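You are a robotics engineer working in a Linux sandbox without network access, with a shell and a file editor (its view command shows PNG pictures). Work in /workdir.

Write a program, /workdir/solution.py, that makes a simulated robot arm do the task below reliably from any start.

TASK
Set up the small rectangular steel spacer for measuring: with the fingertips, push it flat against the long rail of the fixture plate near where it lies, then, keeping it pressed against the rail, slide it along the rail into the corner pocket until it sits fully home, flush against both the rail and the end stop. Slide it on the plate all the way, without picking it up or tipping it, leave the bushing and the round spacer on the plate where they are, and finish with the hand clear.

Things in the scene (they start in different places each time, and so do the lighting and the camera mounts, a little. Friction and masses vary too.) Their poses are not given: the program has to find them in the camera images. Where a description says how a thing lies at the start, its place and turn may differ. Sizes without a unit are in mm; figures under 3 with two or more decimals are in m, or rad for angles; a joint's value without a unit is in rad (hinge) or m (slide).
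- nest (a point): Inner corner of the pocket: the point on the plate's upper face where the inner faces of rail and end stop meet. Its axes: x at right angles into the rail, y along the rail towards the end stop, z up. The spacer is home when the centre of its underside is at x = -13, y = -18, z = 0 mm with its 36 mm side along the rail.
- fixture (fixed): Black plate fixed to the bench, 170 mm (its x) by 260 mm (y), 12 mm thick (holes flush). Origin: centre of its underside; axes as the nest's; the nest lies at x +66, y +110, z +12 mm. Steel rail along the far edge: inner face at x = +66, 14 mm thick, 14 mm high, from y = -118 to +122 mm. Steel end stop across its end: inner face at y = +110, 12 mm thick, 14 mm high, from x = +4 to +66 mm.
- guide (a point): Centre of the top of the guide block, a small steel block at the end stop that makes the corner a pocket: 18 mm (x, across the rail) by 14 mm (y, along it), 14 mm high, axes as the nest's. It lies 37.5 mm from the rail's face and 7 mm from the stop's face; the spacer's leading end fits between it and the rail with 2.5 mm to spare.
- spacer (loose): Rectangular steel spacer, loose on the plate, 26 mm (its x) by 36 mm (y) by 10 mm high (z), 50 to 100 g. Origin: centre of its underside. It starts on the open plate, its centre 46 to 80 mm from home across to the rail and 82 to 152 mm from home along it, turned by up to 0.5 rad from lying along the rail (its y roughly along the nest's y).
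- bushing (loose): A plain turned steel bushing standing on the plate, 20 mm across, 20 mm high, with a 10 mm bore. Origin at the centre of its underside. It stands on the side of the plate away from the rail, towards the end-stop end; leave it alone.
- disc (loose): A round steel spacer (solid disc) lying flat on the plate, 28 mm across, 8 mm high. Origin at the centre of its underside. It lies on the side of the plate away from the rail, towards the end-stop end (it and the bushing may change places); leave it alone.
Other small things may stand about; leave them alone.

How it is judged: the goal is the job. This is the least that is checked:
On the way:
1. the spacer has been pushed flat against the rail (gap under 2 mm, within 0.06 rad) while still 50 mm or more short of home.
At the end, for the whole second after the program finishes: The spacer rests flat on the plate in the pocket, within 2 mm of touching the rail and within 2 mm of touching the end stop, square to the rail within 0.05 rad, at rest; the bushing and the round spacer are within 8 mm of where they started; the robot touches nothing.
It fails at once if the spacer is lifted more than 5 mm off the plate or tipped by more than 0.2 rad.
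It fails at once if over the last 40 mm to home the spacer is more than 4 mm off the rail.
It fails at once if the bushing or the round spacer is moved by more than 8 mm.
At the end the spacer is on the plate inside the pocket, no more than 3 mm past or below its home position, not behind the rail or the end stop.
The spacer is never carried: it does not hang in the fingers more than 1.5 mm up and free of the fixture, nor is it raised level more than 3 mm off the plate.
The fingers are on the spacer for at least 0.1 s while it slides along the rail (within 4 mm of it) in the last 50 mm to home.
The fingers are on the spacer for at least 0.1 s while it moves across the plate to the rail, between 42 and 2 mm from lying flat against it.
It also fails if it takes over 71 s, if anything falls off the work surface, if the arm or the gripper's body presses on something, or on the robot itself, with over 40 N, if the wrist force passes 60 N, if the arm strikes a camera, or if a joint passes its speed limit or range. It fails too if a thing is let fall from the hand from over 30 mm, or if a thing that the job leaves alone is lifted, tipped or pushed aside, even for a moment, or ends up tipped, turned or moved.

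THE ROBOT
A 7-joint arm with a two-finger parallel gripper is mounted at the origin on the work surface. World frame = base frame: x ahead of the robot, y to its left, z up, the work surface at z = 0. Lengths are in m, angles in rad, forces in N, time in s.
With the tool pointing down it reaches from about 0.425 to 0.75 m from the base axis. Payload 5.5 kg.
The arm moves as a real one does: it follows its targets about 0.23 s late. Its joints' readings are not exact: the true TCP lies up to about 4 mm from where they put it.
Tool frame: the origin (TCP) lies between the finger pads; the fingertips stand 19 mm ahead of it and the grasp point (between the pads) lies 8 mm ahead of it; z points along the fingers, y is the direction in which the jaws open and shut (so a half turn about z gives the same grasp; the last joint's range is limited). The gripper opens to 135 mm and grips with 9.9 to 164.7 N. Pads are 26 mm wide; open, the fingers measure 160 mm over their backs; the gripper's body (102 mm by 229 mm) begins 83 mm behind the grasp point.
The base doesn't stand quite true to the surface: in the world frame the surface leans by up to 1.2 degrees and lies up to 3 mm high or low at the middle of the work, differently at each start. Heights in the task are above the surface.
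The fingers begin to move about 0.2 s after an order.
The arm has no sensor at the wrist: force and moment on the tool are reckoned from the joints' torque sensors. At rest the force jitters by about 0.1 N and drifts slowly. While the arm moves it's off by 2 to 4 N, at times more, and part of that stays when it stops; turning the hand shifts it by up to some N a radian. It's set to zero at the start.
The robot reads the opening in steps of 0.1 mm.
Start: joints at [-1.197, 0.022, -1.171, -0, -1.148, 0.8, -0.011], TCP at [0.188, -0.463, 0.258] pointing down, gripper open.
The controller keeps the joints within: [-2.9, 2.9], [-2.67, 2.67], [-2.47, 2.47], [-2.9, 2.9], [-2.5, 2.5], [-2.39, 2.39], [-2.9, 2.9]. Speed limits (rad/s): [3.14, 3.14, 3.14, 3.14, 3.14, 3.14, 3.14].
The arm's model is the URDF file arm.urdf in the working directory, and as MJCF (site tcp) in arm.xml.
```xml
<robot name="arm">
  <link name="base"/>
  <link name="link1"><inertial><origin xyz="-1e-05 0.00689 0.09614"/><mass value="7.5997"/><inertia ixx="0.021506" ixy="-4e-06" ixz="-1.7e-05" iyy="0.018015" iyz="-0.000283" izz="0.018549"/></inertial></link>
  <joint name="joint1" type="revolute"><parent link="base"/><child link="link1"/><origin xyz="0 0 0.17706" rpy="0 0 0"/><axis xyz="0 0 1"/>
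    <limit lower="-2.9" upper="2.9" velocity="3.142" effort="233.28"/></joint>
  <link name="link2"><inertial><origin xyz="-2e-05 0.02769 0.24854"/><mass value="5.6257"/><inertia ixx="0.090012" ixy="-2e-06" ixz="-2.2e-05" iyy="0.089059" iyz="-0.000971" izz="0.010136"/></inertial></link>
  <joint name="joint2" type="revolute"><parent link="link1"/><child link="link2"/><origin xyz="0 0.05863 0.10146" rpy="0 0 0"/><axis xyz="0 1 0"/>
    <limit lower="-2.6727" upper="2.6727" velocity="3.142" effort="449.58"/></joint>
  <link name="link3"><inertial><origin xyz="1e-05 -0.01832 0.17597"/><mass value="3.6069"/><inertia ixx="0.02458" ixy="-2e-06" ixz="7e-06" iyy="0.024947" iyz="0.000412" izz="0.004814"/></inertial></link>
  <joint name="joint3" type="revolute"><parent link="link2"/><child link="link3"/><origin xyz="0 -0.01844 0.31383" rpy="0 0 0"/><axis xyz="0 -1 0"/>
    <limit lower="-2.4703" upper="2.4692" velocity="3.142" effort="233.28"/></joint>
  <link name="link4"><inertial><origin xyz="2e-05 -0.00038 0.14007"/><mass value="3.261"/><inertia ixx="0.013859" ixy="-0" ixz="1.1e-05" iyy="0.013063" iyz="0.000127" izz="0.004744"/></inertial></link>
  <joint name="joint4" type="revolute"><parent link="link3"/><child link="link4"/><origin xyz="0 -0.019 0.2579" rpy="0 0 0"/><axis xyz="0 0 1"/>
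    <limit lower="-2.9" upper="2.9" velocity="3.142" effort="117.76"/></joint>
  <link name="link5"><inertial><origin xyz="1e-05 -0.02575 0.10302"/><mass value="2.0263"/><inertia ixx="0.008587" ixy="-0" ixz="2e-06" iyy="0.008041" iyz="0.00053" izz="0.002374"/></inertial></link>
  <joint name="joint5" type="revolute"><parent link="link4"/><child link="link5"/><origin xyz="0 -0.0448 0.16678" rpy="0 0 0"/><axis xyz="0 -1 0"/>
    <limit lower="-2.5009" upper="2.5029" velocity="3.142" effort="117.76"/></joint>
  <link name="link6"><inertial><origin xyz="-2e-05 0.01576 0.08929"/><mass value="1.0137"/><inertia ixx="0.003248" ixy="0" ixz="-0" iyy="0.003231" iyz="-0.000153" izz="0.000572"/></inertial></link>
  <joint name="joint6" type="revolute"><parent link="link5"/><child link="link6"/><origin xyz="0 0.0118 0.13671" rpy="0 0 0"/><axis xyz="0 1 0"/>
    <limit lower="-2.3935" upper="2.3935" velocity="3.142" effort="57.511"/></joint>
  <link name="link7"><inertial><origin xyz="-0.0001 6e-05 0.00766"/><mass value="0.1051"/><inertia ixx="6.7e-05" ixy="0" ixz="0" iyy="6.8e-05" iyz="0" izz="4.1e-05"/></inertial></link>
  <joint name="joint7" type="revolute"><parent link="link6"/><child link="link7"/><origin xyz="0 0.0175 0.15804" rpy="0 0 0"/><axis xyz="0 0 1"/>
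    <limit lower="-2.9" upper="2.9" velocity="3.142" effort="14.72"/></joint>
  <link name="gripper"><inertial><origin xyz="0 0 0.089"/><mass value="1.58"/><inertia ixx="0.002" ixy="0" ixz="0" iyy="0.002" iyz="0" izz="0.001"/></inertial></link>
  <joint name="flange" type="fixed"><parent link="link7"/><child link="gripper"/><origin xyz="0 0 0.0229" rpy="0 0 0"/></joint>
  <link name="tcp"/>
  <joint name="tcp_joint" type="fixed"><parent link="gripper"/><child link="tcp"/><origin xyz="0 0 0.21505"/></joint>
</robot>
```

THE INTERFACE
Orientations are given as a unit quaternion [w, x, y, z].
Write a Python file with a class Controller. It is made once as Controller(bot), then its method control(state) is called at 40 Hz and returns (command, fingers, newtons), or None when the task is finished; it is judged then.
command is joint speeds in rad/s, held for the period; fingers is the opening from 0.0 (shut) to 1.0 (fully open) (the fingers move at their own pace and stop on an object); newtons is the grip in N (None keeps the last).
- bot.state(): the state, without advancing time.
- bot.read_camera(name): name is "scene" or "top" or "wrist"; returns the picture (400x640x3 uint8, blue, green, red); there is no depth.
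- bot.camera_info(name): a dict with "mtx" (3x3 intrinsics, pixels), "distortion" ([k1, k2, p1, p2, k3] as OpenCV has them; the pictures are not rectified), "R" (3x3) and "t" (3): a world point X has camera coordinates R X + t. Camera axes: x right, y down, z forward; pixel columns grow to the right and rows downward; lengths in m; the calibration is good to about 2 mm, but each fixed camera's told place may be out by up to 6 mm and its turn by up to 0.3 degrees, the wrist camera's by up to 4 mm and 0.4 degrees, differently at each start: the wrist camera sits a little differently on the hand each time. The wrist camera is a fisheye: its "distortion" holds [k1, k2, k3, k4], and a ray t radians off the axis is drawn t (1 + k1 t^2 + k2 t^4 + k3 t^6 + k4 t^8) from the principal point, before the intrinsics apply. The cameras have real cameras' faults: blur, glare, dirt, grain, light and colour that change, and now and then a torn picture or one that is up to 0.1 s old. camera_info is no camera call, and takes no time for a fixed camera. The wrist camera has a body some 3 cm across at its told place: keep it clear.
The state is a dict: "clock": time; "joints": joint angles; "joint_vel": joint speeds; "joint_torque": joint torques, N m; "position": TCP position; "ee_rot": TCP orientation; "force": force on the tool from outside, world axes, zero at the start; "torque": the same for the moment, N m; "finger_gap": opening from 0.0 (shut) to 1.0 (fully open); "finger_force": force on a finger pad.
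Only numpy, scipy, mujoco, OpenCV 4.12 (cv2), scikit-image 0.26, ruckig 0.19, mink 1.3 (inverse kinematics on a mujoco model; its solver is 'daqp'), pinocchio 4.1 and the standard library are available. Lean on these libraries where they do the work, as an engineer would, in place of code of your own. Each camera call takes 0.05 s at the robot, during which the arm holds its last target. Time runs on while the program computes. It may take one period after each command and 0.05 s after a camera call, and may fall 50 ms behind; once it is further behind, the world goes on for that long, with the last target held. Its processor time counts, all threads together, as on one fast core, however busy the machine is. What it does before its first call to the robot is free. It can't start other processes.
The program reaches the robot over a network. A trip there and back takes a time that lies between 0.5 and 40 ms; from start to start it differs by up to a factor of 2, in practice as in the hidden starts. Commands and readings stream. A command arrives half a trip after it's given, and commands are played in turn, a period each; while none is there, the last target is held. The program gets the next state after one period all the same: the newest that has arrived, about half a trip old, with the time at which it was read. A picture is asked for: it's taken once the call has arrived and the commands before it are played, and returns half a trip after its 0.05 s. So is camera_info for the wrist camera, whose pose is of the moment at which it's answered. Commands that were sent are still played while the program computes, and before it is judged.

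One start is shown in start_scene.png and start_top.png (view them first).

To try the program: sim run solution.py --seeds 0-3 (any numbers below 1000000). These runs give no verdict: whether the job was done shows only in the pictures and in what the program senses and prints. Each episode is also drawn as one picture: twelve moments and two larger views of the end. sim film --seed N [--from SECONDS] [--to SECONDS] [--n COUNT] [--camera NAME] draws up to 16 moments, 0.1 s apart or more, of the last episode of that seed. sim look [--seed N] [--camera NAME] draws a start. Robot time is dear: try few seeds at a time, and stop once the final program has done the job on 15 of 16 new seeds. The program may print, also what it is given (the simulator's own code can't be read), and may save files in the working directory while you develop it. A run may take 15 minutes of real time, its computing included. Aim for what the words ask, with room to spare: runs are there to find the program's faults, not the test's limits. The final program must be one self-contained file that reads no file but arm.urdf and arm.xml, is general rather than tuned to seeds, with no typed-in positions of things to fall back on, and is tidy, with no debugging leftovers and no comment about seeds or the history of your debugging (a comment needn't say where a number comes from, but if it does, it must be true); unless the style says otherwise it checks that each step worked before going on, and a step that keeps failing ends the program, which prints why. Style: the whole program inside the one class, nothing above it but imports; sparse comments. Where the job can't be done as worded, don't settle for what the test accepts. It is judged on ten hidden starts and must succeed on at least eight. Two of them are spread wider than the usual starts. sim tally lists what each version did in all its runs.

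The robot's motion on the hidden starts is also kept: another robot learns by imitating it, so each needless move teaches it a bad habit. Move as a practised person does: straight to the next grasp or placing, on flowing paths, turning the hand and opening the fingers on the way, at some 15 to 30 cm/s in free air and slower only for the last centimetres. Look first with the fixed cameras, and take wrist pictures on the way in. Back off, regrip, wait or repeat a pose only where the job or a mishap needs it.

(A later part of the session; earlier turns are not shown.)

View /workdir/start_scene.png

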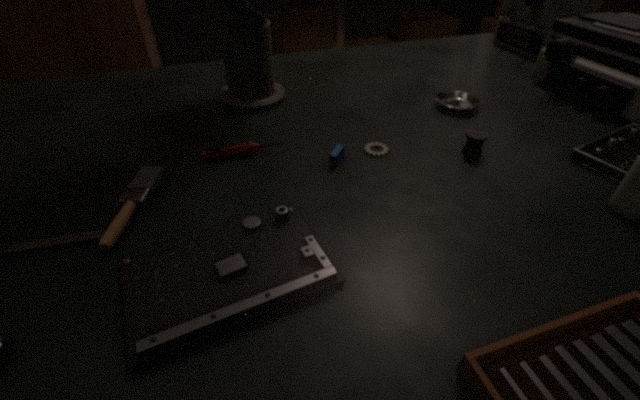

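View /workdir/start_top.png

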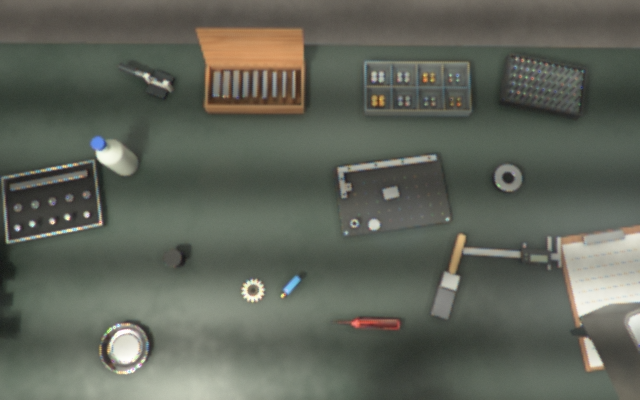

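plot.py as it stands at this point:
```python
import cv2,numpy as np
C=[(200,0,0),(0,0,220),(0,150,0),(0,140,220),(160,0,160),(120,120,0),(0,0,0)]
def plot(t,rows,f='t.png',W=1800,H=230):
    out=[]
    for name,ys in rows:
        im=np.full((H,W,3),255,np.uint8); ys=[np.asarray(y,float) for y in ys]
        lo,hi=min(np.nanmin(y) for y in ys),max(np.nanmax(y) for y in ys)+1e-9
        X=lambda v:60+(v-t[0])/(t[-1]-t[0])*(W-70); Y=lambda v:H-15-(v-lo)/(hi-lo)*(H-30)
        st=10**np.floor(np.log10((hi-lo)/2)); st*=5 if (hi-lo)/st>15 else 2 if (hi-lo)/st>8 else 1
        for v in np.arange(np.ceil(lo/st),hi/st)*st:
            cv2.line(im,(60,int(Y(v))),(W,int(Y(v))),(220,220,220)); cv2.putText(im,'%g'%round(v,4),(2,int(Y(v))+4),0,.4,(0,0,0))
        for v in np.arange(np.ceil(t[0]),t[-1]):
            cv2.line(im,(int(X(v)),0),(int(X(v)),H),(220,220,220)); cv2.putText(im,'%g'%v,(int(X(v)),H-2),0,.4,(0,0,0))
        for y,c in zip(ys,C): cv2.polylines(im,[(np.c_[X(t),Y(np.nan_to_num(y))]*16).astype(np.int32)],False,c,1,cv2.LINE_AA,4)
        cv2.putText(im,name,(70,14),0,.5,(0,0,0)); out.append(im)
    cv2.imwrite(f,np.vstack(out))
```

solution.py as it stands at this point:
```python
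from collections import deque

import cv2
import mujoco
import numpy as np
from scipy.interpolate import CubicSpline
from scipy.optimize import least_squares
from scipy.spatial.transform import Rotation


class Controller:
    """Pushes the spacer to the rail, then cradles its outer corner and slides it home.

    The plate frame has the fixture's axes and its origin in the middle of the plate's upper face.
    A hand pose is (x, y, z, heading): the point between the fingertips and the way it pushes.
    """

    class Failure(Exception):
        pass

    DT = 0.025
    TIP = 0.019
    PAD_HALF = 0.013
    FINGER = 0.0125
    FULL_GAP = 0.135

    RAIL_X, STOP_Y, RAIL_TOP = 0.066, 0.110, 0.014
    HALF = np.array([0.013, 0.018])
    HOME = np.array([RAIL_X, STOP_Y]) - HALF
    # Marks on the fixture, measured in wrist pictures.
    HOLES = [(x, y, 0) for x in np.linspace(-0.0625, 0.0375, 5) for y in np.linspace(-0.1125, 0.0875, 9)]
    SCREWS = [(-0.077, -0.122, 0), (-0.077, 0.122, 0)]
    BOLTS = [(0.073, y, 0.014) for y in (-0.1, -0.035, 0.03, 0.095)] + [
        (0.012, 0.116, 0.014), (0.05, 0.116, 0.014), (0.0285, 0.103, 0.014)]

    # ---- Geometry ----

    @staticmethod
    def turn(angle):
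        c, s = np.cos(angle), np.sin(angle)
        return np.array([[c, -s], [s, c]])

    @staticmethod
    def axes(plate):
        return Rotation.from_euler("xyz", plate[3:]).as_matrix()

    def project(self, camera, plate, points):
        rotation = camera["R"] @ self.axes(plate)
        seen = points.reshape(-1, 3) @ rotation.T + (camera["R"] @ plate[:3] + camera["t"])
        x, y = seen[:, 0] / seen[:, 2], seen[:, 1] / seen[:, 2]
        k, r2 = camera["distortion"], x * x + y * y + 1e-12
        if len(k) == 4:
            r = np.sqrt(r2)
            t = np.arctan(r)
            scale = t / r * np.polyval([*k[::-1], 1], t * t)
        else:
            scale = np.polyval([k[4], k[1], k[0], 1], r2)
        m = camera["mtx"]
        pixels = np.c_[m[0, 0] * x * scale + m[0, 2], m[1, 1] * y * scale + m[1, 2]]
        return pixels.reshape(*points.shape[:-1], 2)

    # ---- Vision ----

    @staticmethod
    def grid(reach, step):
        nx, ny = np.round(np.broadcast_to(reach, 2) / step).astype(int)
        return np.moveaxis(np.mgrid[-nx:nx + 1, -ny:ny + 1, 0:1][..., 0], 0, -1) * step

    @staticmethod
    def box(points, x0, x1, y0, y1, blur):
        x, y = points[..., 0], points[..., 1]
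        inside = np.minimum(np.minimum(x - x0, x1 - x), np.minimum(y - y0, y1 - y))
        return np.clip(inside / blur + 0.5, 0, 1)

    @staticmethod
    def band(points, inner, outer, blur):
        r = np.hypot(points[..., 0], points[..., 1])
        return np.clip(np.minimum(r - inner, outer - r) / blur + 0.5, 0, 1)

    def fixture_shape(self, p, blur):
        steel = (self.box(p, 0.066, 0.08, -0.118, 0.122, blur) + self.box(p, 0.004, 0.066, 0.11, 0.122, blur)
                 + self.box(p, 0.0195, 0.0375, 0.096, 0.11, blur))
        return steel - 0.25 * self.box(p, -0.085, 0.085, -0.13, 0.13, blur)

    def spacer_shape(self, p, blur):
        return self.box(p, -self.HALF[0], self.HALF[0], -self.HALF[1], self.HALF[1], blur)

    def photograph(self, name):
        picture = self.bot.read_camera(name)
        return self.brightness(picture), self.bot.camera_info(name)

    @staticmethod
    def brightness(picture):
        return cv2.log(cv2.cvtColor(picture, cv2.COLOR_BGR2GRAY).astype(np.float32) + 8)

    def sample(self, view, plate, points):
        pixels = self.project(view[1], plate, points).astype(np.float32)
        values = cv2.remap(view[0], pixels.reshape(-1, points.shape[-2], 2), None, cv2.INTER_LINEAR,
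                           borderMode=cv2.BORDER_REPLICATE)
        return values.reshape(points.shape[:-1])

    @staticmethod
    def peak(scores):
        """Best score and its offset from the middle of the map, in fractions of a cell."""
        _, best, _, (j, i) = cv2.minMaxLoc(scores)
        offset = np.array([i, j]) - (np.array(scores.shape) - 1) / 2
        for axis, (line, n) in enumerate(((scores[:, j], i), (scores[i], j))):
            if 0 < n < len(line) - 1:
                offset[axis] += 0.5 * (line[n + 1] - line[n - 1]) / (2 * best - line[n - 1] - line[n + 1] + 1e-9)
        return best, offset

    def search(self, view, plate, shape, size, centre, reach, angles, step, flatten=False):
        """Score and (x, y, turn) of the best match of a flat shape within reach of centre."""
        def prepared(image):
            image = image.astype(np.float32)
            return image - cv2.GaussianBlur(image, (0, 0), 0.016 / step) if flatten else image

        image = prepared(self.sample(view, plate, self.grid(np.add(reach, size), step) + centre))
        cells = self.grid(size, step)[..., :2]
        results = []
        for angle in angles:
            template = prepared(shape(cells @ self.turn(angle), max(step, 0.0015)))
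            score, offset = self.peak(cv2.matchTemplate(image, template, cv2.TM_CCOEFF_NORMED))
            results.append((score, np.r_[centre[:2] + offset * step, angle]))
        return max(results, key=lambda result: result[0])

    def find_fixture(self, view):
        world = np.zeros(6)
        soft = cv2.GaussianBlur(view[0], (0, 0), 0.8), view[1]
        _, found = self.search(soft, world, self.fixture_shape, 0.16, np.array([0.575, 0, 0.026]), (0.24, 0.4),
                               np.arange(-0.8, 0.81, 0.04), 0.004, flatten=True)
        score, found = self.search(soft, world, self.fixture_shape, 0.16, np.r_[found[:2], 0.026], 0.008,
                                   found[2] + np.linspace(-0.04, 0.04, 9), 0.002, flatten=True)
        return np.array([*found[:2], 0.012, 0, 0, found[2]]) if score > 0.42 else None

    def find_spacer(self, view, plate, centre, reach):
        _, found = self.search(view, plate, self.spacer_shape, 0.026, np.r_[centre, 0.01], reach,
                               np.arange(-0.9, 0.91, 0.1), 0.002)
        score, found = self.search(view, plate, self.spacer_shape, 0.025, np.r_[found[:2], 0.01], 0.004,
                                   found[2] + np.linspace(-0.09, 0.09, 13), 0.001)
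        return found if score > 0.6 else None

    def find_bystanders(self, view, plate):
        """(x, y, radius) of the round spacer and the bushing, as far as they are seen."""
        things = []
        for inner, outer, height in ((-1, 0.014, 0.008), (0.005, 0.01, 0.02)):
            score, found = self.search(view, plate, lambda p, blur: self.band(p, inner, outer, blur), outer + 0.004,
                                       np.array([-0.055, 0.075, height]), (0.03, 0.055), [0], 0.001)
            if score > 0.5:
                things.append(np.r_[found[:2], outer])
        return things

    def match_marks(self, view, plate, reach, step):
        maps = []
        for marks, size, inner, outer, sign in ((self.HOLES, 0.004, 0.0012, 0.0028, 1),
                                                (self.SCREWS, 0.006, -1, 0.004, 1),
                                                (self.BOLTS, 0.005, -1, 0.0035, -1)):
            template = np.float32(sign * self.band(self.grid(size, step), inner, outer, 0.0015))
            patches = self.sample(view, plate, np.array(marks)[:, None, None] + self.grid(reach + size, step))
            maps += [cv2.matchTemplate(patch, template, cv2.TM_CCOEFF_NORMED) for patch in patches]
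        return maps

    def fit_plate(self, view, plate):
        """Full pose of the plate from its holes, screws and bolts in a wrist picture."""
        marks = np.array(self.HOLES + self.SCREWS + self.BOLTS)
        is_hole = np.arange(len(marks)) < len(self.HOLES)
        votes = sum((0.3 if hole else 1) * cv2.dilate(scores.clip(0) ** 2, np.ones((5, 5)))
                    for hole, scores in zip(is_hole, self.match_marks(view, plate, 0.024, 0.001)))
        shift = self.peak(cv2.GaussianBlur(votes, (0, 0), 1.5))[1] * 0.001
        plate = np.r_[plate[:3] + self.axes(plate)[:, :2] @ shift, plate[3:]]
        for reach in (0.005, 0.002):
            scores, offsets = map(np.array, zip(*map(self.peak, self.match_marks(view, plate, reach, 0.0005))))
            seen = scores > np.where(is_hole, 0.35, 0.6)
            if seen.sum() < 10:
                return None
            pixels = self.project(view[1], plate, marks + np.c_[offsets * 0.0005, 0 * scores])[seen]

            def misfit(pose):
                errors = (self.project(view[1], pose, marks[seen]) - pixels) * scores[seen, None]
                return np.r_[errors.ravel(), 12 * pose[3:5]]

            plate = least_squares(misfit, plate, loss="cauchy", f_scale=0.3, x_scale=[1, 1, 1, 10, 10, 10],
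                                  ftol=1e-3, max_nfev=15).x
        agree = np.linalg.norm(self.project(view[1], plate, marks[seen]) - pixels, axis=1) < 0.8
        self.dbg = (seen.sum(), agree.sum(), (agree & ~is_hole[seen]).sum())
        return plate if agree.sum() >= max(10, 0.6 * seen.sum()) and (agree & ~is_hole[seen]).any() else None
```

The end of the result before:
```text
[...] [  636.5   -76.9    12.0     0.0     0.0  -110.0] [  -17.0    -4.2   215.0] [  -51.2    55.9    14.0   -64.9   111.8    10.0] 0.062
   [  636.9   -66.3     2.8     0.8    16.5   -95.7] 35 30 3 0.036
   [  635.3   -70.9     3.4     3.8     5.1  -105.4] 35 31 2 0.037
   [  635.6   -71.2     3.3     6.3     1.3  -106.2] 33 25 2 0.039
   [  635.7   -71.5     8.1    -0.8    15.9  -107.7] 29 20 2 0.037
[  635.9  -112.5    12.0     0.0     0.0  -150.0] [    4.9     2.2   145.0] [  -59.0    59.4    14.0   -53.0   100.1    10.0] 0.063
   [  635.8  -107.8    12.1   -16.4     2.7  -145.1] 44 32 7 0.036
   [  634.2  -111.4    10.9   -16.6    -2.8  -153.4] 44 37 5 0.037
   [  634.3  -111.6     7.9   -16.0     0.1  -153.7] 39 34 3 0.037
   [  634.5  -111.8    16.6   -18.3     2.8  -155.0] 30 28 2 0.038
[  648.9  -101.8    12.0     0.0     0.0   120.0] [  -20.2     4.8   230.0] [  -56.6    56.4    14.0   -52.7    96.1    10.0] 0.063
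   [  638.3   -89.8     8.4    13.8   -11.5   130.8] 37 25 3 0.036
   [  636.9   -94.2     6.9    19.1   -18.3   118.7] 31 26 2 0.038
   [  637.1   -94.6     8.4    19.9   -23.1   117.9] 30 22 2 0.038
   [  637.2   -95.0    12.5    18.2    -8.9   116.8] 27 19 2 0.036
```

```bash
cd /workdir; python3 - <<'E'
s=open('solution.py').read()
s=s.replace('''    # ---- Geometry ----
''','''    PUSH_GAP, CRADLE_GAP, RELEASE_GAP = 0.003, 0.012, 0.017
    CRADLE_TURN = np.pi / 4
    SKIM = 0.003
    PRESS = 4.0
    CREEP = 0.012
    PITCH_JOINTS = [1, 2, 4, 5]

    def __init__(self, bot):
        self.bot = bot
        self.model = mujoco.MjModel.from_xml_path("arm.xml")
        self.data = mujoco.MjData(self.model)
        self.state = bot.state()
        self.joints = np.array(self.state["joints"])
        self.target = self.hand_pose(self.state)
        self.velocity = np.zeros(4)
        self.gap = self.FULL_GAP
        self.forces = deque(maxlen=16)
        self.plate = self.spacer = self.mount = None
        self.bystanders = []
        self.steps = self.job()

    def control(self, state):
        self.state = state
        self.forces.append(np.array(state["force"]))
        try:
            target = next(self.steps)
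        except StopIteration:
            return None
        except self.Failure as failure:
            print("Giving up:", failure)
            return None
        self.velocity, self.target = (target - self.target) / self.DT, target
        return self.joint_speeds(), self.gap / self.FULL_GAP, 10.0

    # ---- The job ----

    def job(self):
        self.survey()
        yield from self.fly_in()
        for _ in range(3):
            try:
                stance = self.choose_stance()
                yield from self.touch_down(stance)
                yield from self.push_to_rail(stance)
                yield from self.step_round_corner()
                yield from self.slide_home()
            except self.Failure as failure:
                print("Mishap:", failure)
            yield from self.withdraw()
            yield from self.inspect()
            error = self.spacer - [*self.HOME, 0]
            if (np.abs(error) < [0.0017, 0.0017, 0.05]).all():
                print("The spacer is home.")
                return
            print(f"The spacer is {error[0] * 1e3:.1f}, {error[1] * 1e3:.1f} mm and {error[2]:.2f} rad from home.")
        raise self.Failure("the spacer is not home after three tries")

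    def survey(self):
        camera = self.bot.camera_info("wrist")
        tool = Rotation.from_quat(self.state["ee_rot"], scalar_first=True).as_matrix()
        self.mount = dict(camera, R=camera["R"] @ tool, t=camera["R"] @ self.state["position"] + camera["t"])
        for name in ("top", "top", "scene") * 3:
            view = self.brightness(self.bot.read_camera(name)), self.bot.camera_info(name)
            self.plate = self.find_fixture(view)
            if self.plate is not None:
                self.spacer = self.find_spacer(view, self.plate, (-0.01, -0.025), (0.045, 0.07))
                if self.spacer is not None:
                    self.bystanders = self.find_bystanders(view, self.plate)
                    return
        raise self.Failure("the fixed cameras do not show the fixture and the spacer")

    def fly_in(self):
        """Swing over the plate and fix its pose with wrist pictures on the way down."""
        sinking = np.array([0, 0, -0.11, 0])
        above = self.behind(self.spacer, 0.009, 0.165, self.choose_stance())
        above[3] = min(above[3], 0)
        distance = np.linalg.norm((self.to_world(above) - self.target)[:3])
        yield from self.glide([above], [distance / 0.22], sinking)
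        fixes = []
        for tries in range(8):
            view = self.wrist_view()
            plate = self.fit_plate(view, self.plate)
            if plate is not None:
                fixes.append(plate)
                self.plate = plate.copy()
            if len(fixes) == 2:
                break
            if tries == 0 and plate is not None:
                spacer = self.find_spacer(view, plate, self.spacer[:2], 0.008)
                self.spacer = self.spacer if spacer is None else spacer
                self.gap = self.PUSH_GAP
            height, end = (0.11, sinking) if tries == 0 else (0.1, 0)
            yield from self.glide([self.behind(self.spacer, 0.009, height, self.choose_stance())],
                                  [0.5 if tries == 0 else 0.2], end)
        if not fixes:
            raise self.Failure("the wrist camera does not show the plate")
        # A stale picture from a sinking hand shows the plate too low.
        self.plate[2] = max(fix[2] for fix in fixes)
        self.plate[3:5] = np.mean(fixes, axis=0)[3:5]

    def behind(self, spacer, clearance, height, stance):
        """Hand pose square to the spacer's outer long side, shifted along it by stance."""
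        offset = self.turn(spacer[2]) @ [-self.HALF[0] - self.PAD_HALF - clearance, stance]
        return np.r_[spacer[:2] + offset, height, spacer[2]]

    def choose_stance(self):
        """Smallest shift along the spacer that keeps the fingers clear of other things."""
        things = np.array([*self.bystanders, (0.0285, 0.103, 0.012)])
        footprint = [self.PAD_HALF, self.FINGER + self.PUSH_GAP / 2]
        for stance in np.linspace(0, -0.02, 11):
            hand = self.behind(self.spacer, 0.009, 0, stance)
            outside = np.abs((things[:, :2] - hand[:2]) @ self.turn(hand[3])) - footprint
            if (np.linalg.norm(outside.clip(0), axis=1) > things[:, 2] + 0.006).all():
                return stance
        raise self.Failure("there is no room for the fingers behind the spacer")

    def touch_down(self, stance):
        """Lower the fingertips behind the spacer and take the plate's height from a light touch."""
        self.gap = self.PUSH_GAP
        near, low = (self.behind(self.spacer, 0.009, height, stance) for height in (0.03, 0.005))
        distance = np.linalg.norm((self.to_world(near) - self.target)[:3])
        closing = (self.state["finger_gap"] * self.FULL_GAP - self.gap) / 0.2
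        down = np.array([0, 0, -0.008, 0])
        yield from self.glide([near, low], [max(distance / 0.12, closing), 0.5], down)
        yield from self.feel(down, 0.018, "the plate")
        height = self.hand()[2]
        if height > 0.007:
            raise self.Failure("the fingertips came down on something above the plate")
        self.plate[2] += height

    def push_to_rail(self, stance):
        x, y, angle = self.spacer
        near_rail = max(self.HOME[0] - 0.006, x + 0.001)
        bend = min(0.03, near_rail - x)
        path = [np.array([x + bend * u, y + 0.6 * angle * bend * (u - u * u / 2), angle * (1 - u)])
                for u in (0, 0.5, 1)]
        if near_rail - path[-1][0] > 0.006:
            path.append(np.array([near_rail, path[-1][1], 0]))
        poses = [self.behind(self.spacer, 0.008, self.SKIM, stance)]
        poses += [self.behind(spacer, 0, self.SKIM, stance) for spacer in path]
        speeds = np.r_[0.025, np.full(len(poses) - 2, 0.06), self.CREEP]
        lengths = np.linalg.norm(np.diff(poses, axis=0)[:, :2], axis=1)
        times = np.maximum(2 * lengths / (speeds[:-1] + speeds[1:]), 0.15)
        forward = np.array([self.CREEP, 0, 0, 0])
        yield from self.glide([np.r_[self.to_plate(self.target)[:2], 0.002, angle]], [0.075], 0)
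        yield from self.glide(poses, [0.2, *times], forward)
        yield from self.feel(forward, 0.02, "the rail")
        self.spacer = np.array([self.HOME[0], path[-1][1], 0])
        error = self.hand()[0] - self.behind(self.spacer, 0, 0, 0)[0]
        if abs(error) > 0.008:
            raise self.Failure(f"the push ended {error * 1e3:.0f} mm from where the rail should stop it")
        self.plate[:3] += self.axes(self.plate)[:, 0] * error

    def cradle(self, dx, dy):
        """Hand pose with one fingertip on the spacer's side and one on its end, shifted by dx, dy."""
        c, s = np.cos(self.CRADLE_TURN), np.sin(self.CRADLE_TURN)
        offset = self.CRADLE_GAP / 2 * np.array([s, c]) - self.PAD_HALF * np.array([c, s])
        return np.r_[self.spacer[:2] - self.HALF + offset + [dx, dy], self.SKIM, self.CRADLE_TURN]

    def step_round_corner(self):
        self.gap = self.CRADLE_GAP
        off = self.hand() - [0.003, 0.001, 0, 0]
        poses = [self.cradle(-0.014, 0), self.cradle(-0.009, -0.009), self.cradle(-0.003, -0.004)]
        off[2], poses[0][3], poses[1][3] = self.SKIM, 0.3, 0.7
        yield from self.glide([off, *poses], [0.2, 0.15 + abs(off[1] - poses[0][1]) / 0.07, 0.25, 0.25],
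                              np.array([0.015, 0.035, 0, 0]))

    def slide_home(self):
        """Feed along the rail to the end stop while a force loop keeps the spacer pressed to the rail."""
        pose = self.to_plate(self.target)
        touch = self.cradle(0, 0)[0]
        seated = self.cradle(0, self.HOME[1] - self.spacer[1])[1]
        zero = np.mean(self.forces, axis=0)
        speed, trim, pressed = self.velocity_on_plate()[1], 0.001, False
        while True:
            push = (zero - np.mean(list(self.forces)[-2:], axis=0)) @ self.axes(self.plate)
            ahead = seated - self.hand()[1]
            pressed = pressed or push[0] > self.PRESS / 2
            if push[1] > (7 if ahead < 0.01 else 12):
                break
            if ahead < -0.01:
                raise self.Failure("the end stop was not felt")
            if abs(touch + trim - pose[0]) < 0.001:
                trim = np.clip(trim + 0.0004 * (self.PRESS - push[0]) * self.DT, -0.003, 0.004)
            braking = np.sqrt(self.CREEP ** 2 + 2 * 0.12 * max(seated - 0.006 - pose[1], 0))
            speed = min(speed + 0.12 * self.DT, 0.06, braking)
            pose = pose + np.array([5 * (touch + trim - pose[0]), speed, 0, 0]) * self.DT
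            yield self.to_world(pose)
        # Opening first lets both fingertips leave towards the pocket, so neither drags the spacer out.
        self.gap = self.RELEASE_GAP
        yield from self.glide([self.hand()], [0.1], 0)
        yield from self.glide([self.to_plate(self.target)], [0.2], 0)
        if ahead > 0.008:
            raise self.Failure(f"the spacer stuck {ahead * 1e3:.0f} mm short of the end stop")
        if not pressed:
            raise self.Failure("the rail was not felt during the slide")

    def withdraw(self):
        here = self.to_plate(self.target)
        back = np.array([-np.cos(here[3]), -np.sin(here[3]), 0, 0])
        up = np.array([0, 0, 1, 0])
        yield from self.glide([here + 0.005 * back + 0.002 * up, here + 0.01 * back + 0.025 * up], [0.25, 0.3],
                              0.14 * up)
        self.gap = self.FULL_GAP
        yield from self.glide([here + 0.01 * back + 0.12 * up], [0.7], 0)

    def inspect(self):
        for _ in range(6):
            yield from self.glide([self.to_plate(self.target)], [0.25], 0)
            view = self.wrist_view()
            plate = self.fit_plate(view, self.plate)
            if plate is None:
                continue
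            spacer = self.find_spacer(view, plate, (0.005, 0), (0.056, 0.1))
            if spacer is not None:
                self.plate, self.spacer = plate, spacer
                return
        raise self.Failure("the wrist camera does not show where the spacer is")

    # ---- Motion ----

    def glide(self, poses, durations, end_velocity):
        """Smooth move through poses given in the plate frame, carrying on from the present motion."""
        times = np.r_[0, np.cumsum(durations)]
        ticks = max(round(times[-1] / self.DT), 1)
        path = CubicSpline(times * ticks * self.DT / times[-1], [self.to_plate(self.target), *poses],
                           bc_type=((1, self.velocity_on_plate()), (1, np.zeros(4) + end_velocity)))
        for tick in range(1, ticks + 1):
            yield self.to_world(path(tick * self.DT))

    def feel(self, velocity, limit, what):
        """Creep on until something pushes back."""
        speed = np.linalg.norm(velocity)
        direction = self.axes(self.plate) @ velocity[:3] / speed
        zero = np.median(self.forces, axis=0)
        for _ in range(round(limit / speed / self.DT)):
            if (zero - self.forces[-1]) @ direction > 5 or self.state["finger_force"] > 1.5:
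                self.velocity = np.zeros(4)
                return
            yield self.to_world(self.to_plate(self.target) + velocity * self.DT)
        raise self.Failure(f"{what} was not felt")

    def kinematics(self, joints):
        """Twist from the tool's pose at these joint angles to the target, and the Jacobian."""
        self.data.qpos[:] = joints
        mujoco.mj_kinematics(self.model, self.data)
        mujoco.mj_comPos(self.model, self.data)
        jacobian = np.zeros((6, 7))
        mujoco.mj_jacSite(self.model, self.data, jacobian[:3], jacobian[3:], self.model.site("tcp").id)
        site = self.data.site("tcp")
        wanted = Rotation.from_euler("yz", [np.pi, self.target[3]])
        turn = (wanted * Rotation.from_matrix(site.xmat.reshape(3, 3)).inv()).as_rotvec()
        return np.r_[self.target[:3] + [0, 0, self.TIP] - site.xpos, turn], jacobian

    def joint_speeds(self):
        """Inverse kinematics with joint 6 as the spare freedom.

        A joint that reverses sticks for millimetres at the fingertips, so near the plate
        just enough self-motion is added to keep each pitch joint turning one way.
        """
        others = [0, 1, 2, 3, 4, 6]
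        twist, jacobian = self.kinematics(self.joints)
        step, spare = np.zeros(7), np.full(7, -1.0)
        step[others], spare[others] = np.linalg.solve(jacobian[:, others], np.c_[twist, jacobian[:, 5]]).T
        rate = 0.015
        if self.to_plate(self.target)[2] < 0.018:
            share = spare[self.PITCH_JOINTS]
            needed = (0.01 * np.sign(share) - step[self.PITCH_JOINTS] / self.DT) / share
            rate = np.clip(needed.max(), rate, 0.6)
        elbow_room = np.clip((-0.35 - self.joints[2]) / 0.2, 0, 1)
        step += spare * rate * elbow_room * self.DT
        twist, jacobian = self.kinematics(self.joints + step)
        step[others] += np.linalg.solve(jacobian[:, others], twist)
        step /= max(1, np.abs(step).max() / (2.0 * self.DT))
        self.joints = self.joints + step
        return step / self.DT

    # ---- Geometry ----

    def hand_pose(self, state):
        tool = Rotation.from_quat(state["ee_rot"], scalar_first=True).as_matrix()
        return np.r_[state["position"] + self.TIP * tool[:, 2], np.arctan2(-tool[1, 0], -tool[0, 0])]

    def hand(self):
        return self.to_plate(self.hand_pose(self.state))

    def to_world(self, pose):
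        return np.r_[self.plate[:3] + self.axes(self.plate) @ pose[:3], pose[3] + self.plate[5]]

    def to_plate(self, pose):
        return np.r_[(pose[:3] - self.plate[:3]) @ self.axes(self.plate), pose[3] - self.plate[5]]

    def velocity_on_plate(self):
        return np.r_[self.velocity[:3] @ self.axes(self.plate), self.velocity[3]]
''')
s=s.replace('''    def photograph(self, name):
        picture = self.bot.read_camera(name)
        return self.brightness(picture), self.bot.camera_info(name)
''','''    def wrist_view(self):
        """A wrist picture, with the camera where it was when the picture was exposed."""
        before = self.state
        picture = self.bot.read_camera("wrist")
        after = self.bot.state()
        late = np.clip(0.05 / max(after["clock"] - before["clock"], 0.05), 0, 1)
        position, quaternion = (late * np.array(before[key]) + (1 - late) * np.array(after[key])
                                for key in ("position", "ee_rot"))
        rotation = self.mount["R"] @ Rotation.from_quat(quaternion, scalar_first=True).as_matrix().T
        return self.brightness(picture), dict(self.mount, R=rotation, t=self.mount["t"] - rotation @ position)
''')
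s=s.replace('''        image = prepared(self.sample(view, plate, self.grid(np.add(reach, size), step) + centre))
''','''        points = self.grid(np.add(reach, size), step) + centre
        image = prepared(self.sample(view, plate, points))
        if not flatten:
            steel = (points[..., 0] > self.RAIL_X) | (self.fixture_shape(points, step) > 0.25)
            image[steel] = np.percentile(image, 20)
''')
open('solution.py','w').write(s)
E
cat > wrap.txt <<'E'

import pickle as _p
_C = Controller
class Controller(_C):
    def __init__(s, bot):
        s.log=[]; s.views=[]; s.tag=''; s.ev=[]
        _C.__init__(s, bot)
    def fit_plate(s, view, plate):
        r=_C.fit_plate(s,view,plate); s.views.append((view,plate.copy(),r if r is None else r.copy(),s.state['clock']))
        print('fit %.2f'%s.state['clock'], None if r is None else np.round(r*1e3,1)); return r
    def find_fixture(s, view):
        r=_C.find_fixture(s,view); s.top=view; s.id=np.round(r[:2]*1e3).astype(int) if r is not None else (0,0); print('top',r if r is None else np.round(r*1e3,1)); return r
    def find_spacer(s,*a):
        r=_C.find_spacer(s,*a); print('  spacer',r if r is None else np.round(r*1e3,1)); return r
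    def control(s, st):
        out=_C.control(s,st)
        g=s.steps.gi_yieldfrom; tag=g.__name__ if g is not None else ''
        if tag!=s.tag:
            if tag in('push_to_rail','step_round_corner','withdraw'): print('%.2f'%st['clock'],tag,np.round(s.plate[:3]*1e3,1),np.round(s.hand()*1e3,1))
            s.tag=tag
        if s.plate is not None: s.log.append(dict(st,tag=tag,cmd=s.to_plate(s.target),hand=s.hand(),q=s.joints.copy(),plate=s.plate.copy()))
        big=np.linalg.norm(st['force'])>45 and not s.ev
        if big: s.ev=[1]
        if out is None or big: _p.dump((s.log,s.views,s.top),open('data/r_%d_%d.pkl'%tuple(s.id),'wb'))
        return out
E
cat > pl.py <<'E'
import pickle,sys,numpy as np
from plot import plot
from scipy.spatial.transform import Rotation as Ro
L,V,T=pickle.load(open(sys.argv[1],'rb'))
i=[n for n,l in enumerate(L) if l['hand'][2]<.035]; L=L[i[0]:i[-1]]
A=lambda k:np.array([l[k] for l in L]); t=A('clock'); c=A('cmd')*1e3;h=A('hand')*1e3
F=-A('force')@Ro.from_euler('xyz',L[-1]['plate'][3:]).as_matrix()
cd=np.array([np.interp(t-.245,t,c[:,j]) for j in range(3)]).T
plot(t,[('x,y hand',[h[:,0],h[:,1]]),('z cmd, hand',[c[:,2].clip(-5,10),h[:,2].clip(-5,10)]),('x cmd,hand',[c[:,0].clip(15,45),h[:,0].clip(15,45)]),('hand-delayed cmd',list((h[:,:3]-cd).T.clip(-5,5))),('push xyz, finger',[*F.T,A('finger_force')]),('qd 1 2 3 5 6',list(A('joint_vel').T[[0,1,2,4,5]].clip(-.3,.3))),('gap',[A('finger_gap').clip(0,.2)*135])],H=220)
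print(L[-1]['q'])
E
cat solution.py wrap.txt > dev.py; sim run dev.py --seeds 1-1; python3 pl.py $(ls -t data/r_* | head -1)
```

View /workdir/t.png

```text
seed 1: ran (14.21 s, 0.12 s of it while the program computed)
  peaks (forces smoothed over 0.04 s; joint_speed as a share of its limit): {'wrist_N': 13.76, 'joint_speed': 0.5}
  printed:
    top [527.9 -70.8  12.    0.    0.  -30. ]
      spacer [  -6.7   -1.  -115. ]
    fit 2.39 [530.  -80.5  11.2   8.9  13.5 -26.9]
      spacer [  -7.    -0.9 -145. ]
    fit 2.95 [530.8 -80.4  11.5   5.5  15.6 -23.6]
    4.83 push_to_rail [530.8 -80.4  11.5] [ -43.5    3.7    0.  -146.6]
    7.10 step_round_corner [530.  -80.3  11.5] [27.  -2.2  3.6  0.2]
    11.30 withdraw [530.  -80.3  11.5] [ 37.8  71.6   4.1 783.7]
    fit 12.80 [532.4 -79.1  11.9   3.6  16.8 -24.9]
      spacer [ 52.4  91.7 -15. ]
    The spacer is home.
seed 1 drawn, picture: /workdir/pics/film_26_1.png
1 run
[-4.12702704e-02  3.16054693e-01 -1.14786359e+00  8.53562777e-17
 -1.36510284e+00  3.12571527e-01 -8.02095698e-01]
```

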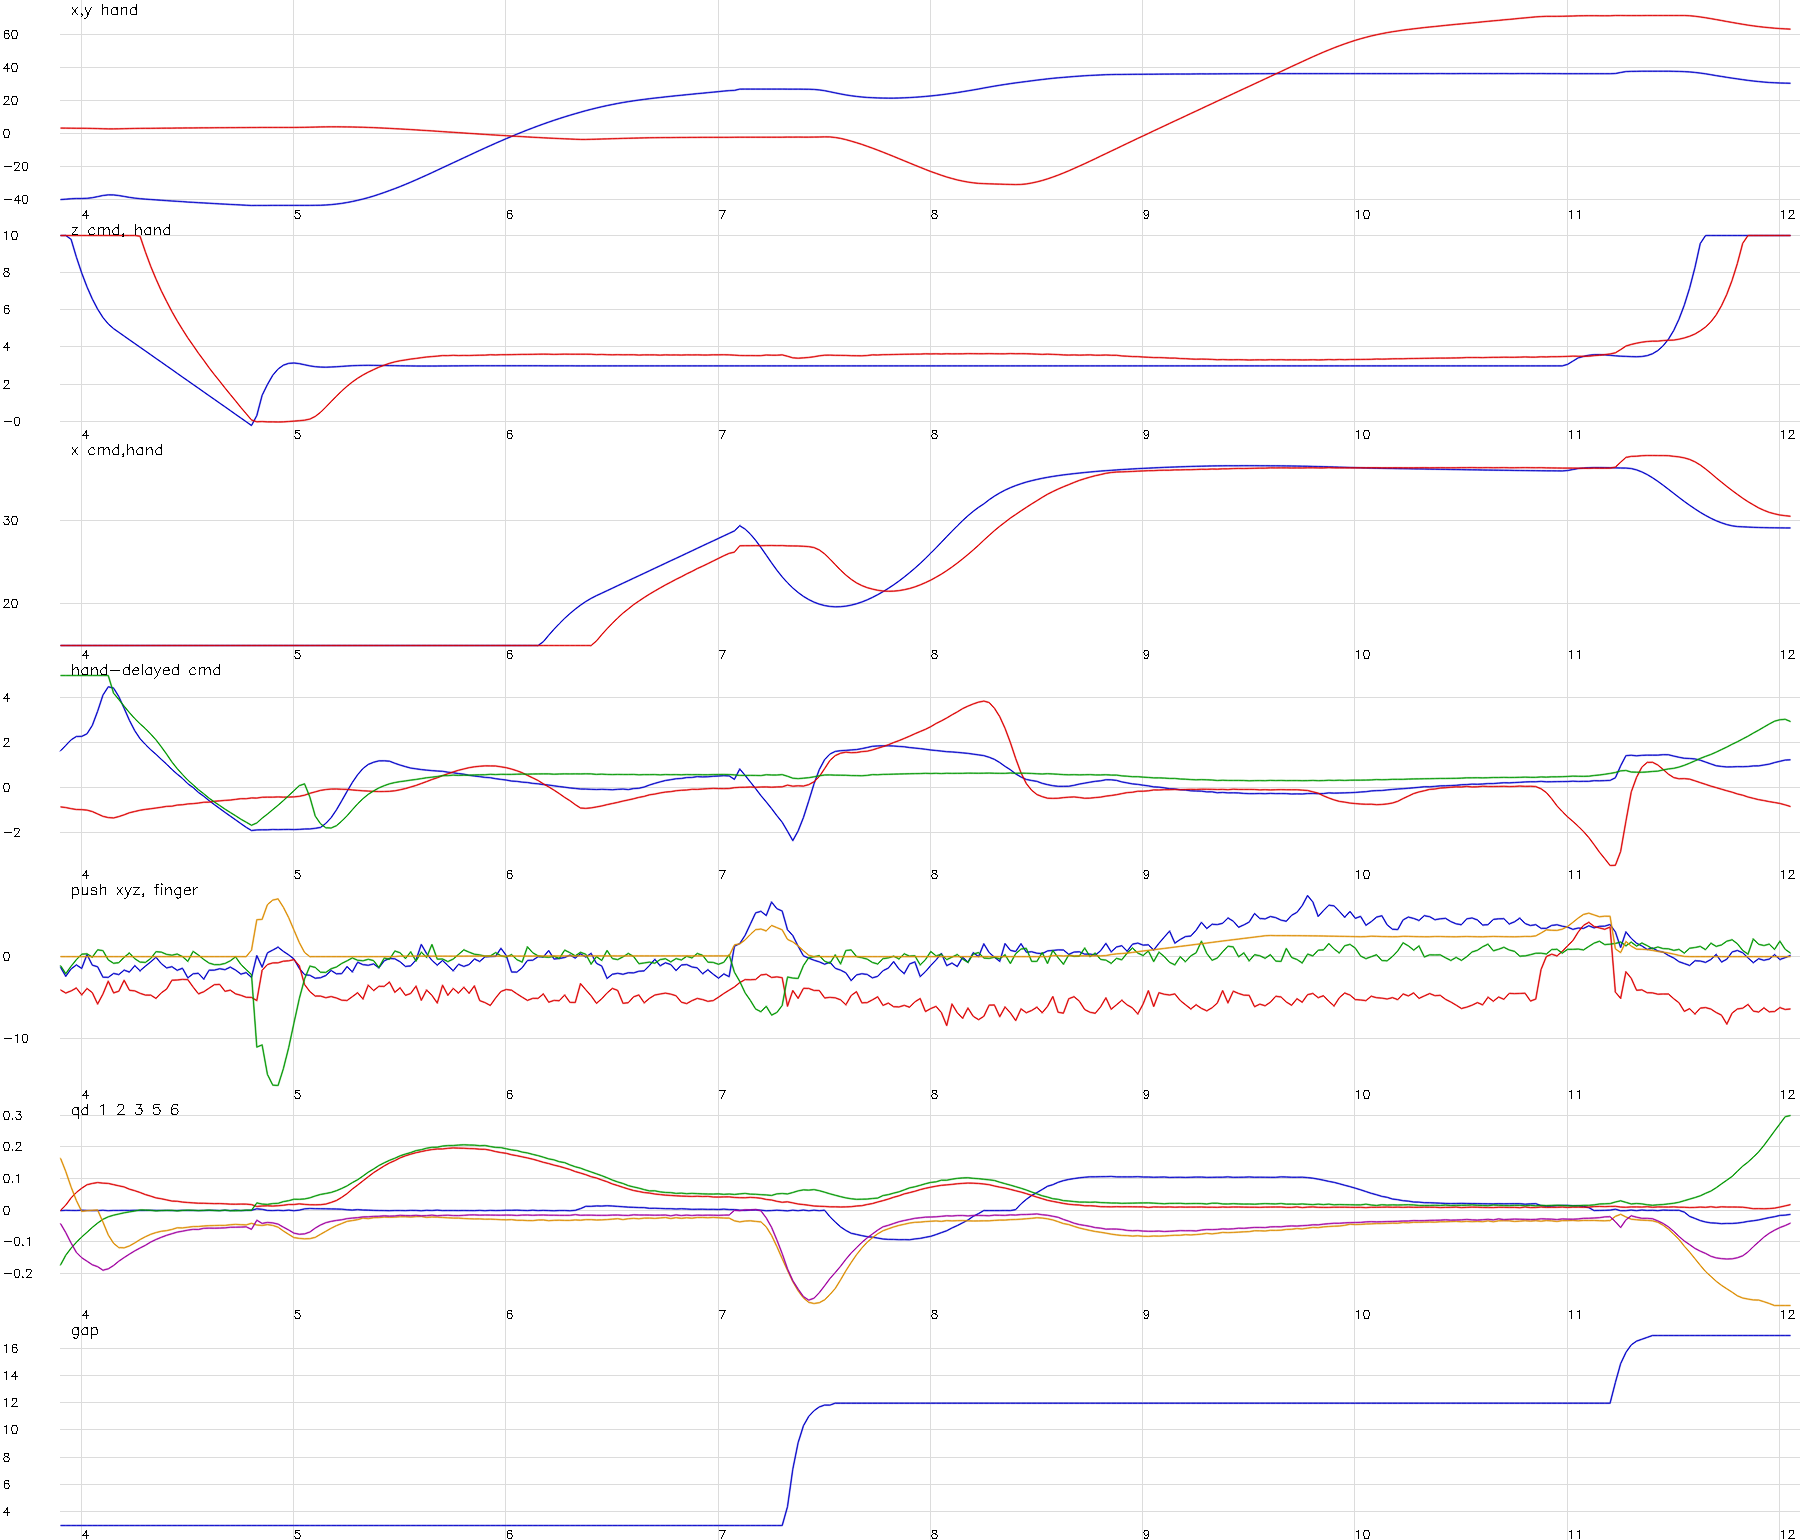

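View /workdir/pics/film_26_1.png

```bash
cd /workdir; sim film --seed 1 --from 6.5 --to 12 --n 12 --camera scene
```

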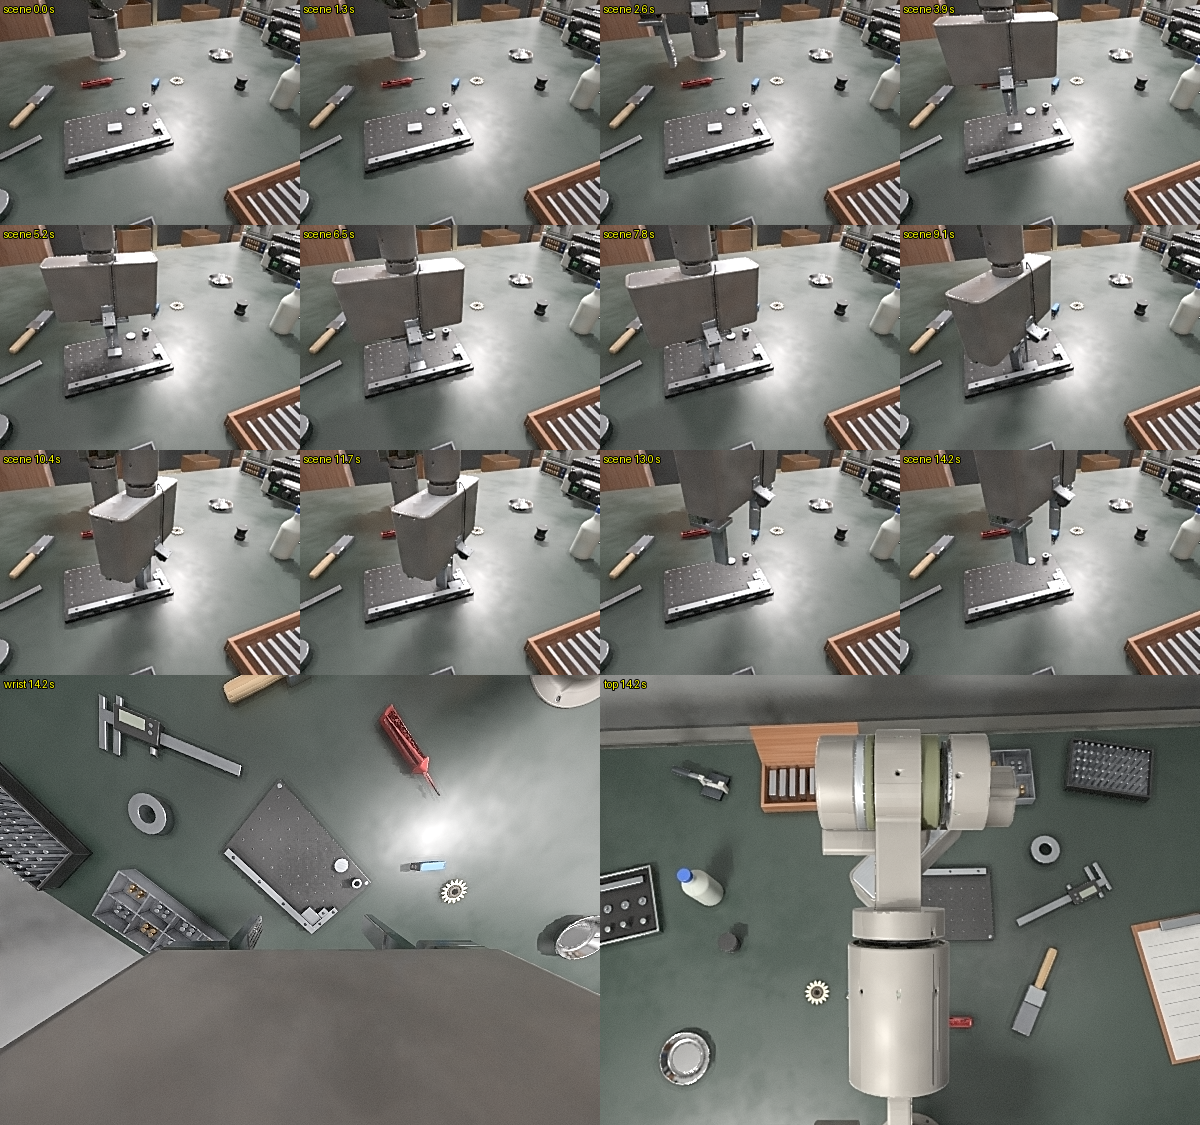

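```text
picture: /workdir/pics/part_0_1.png
```

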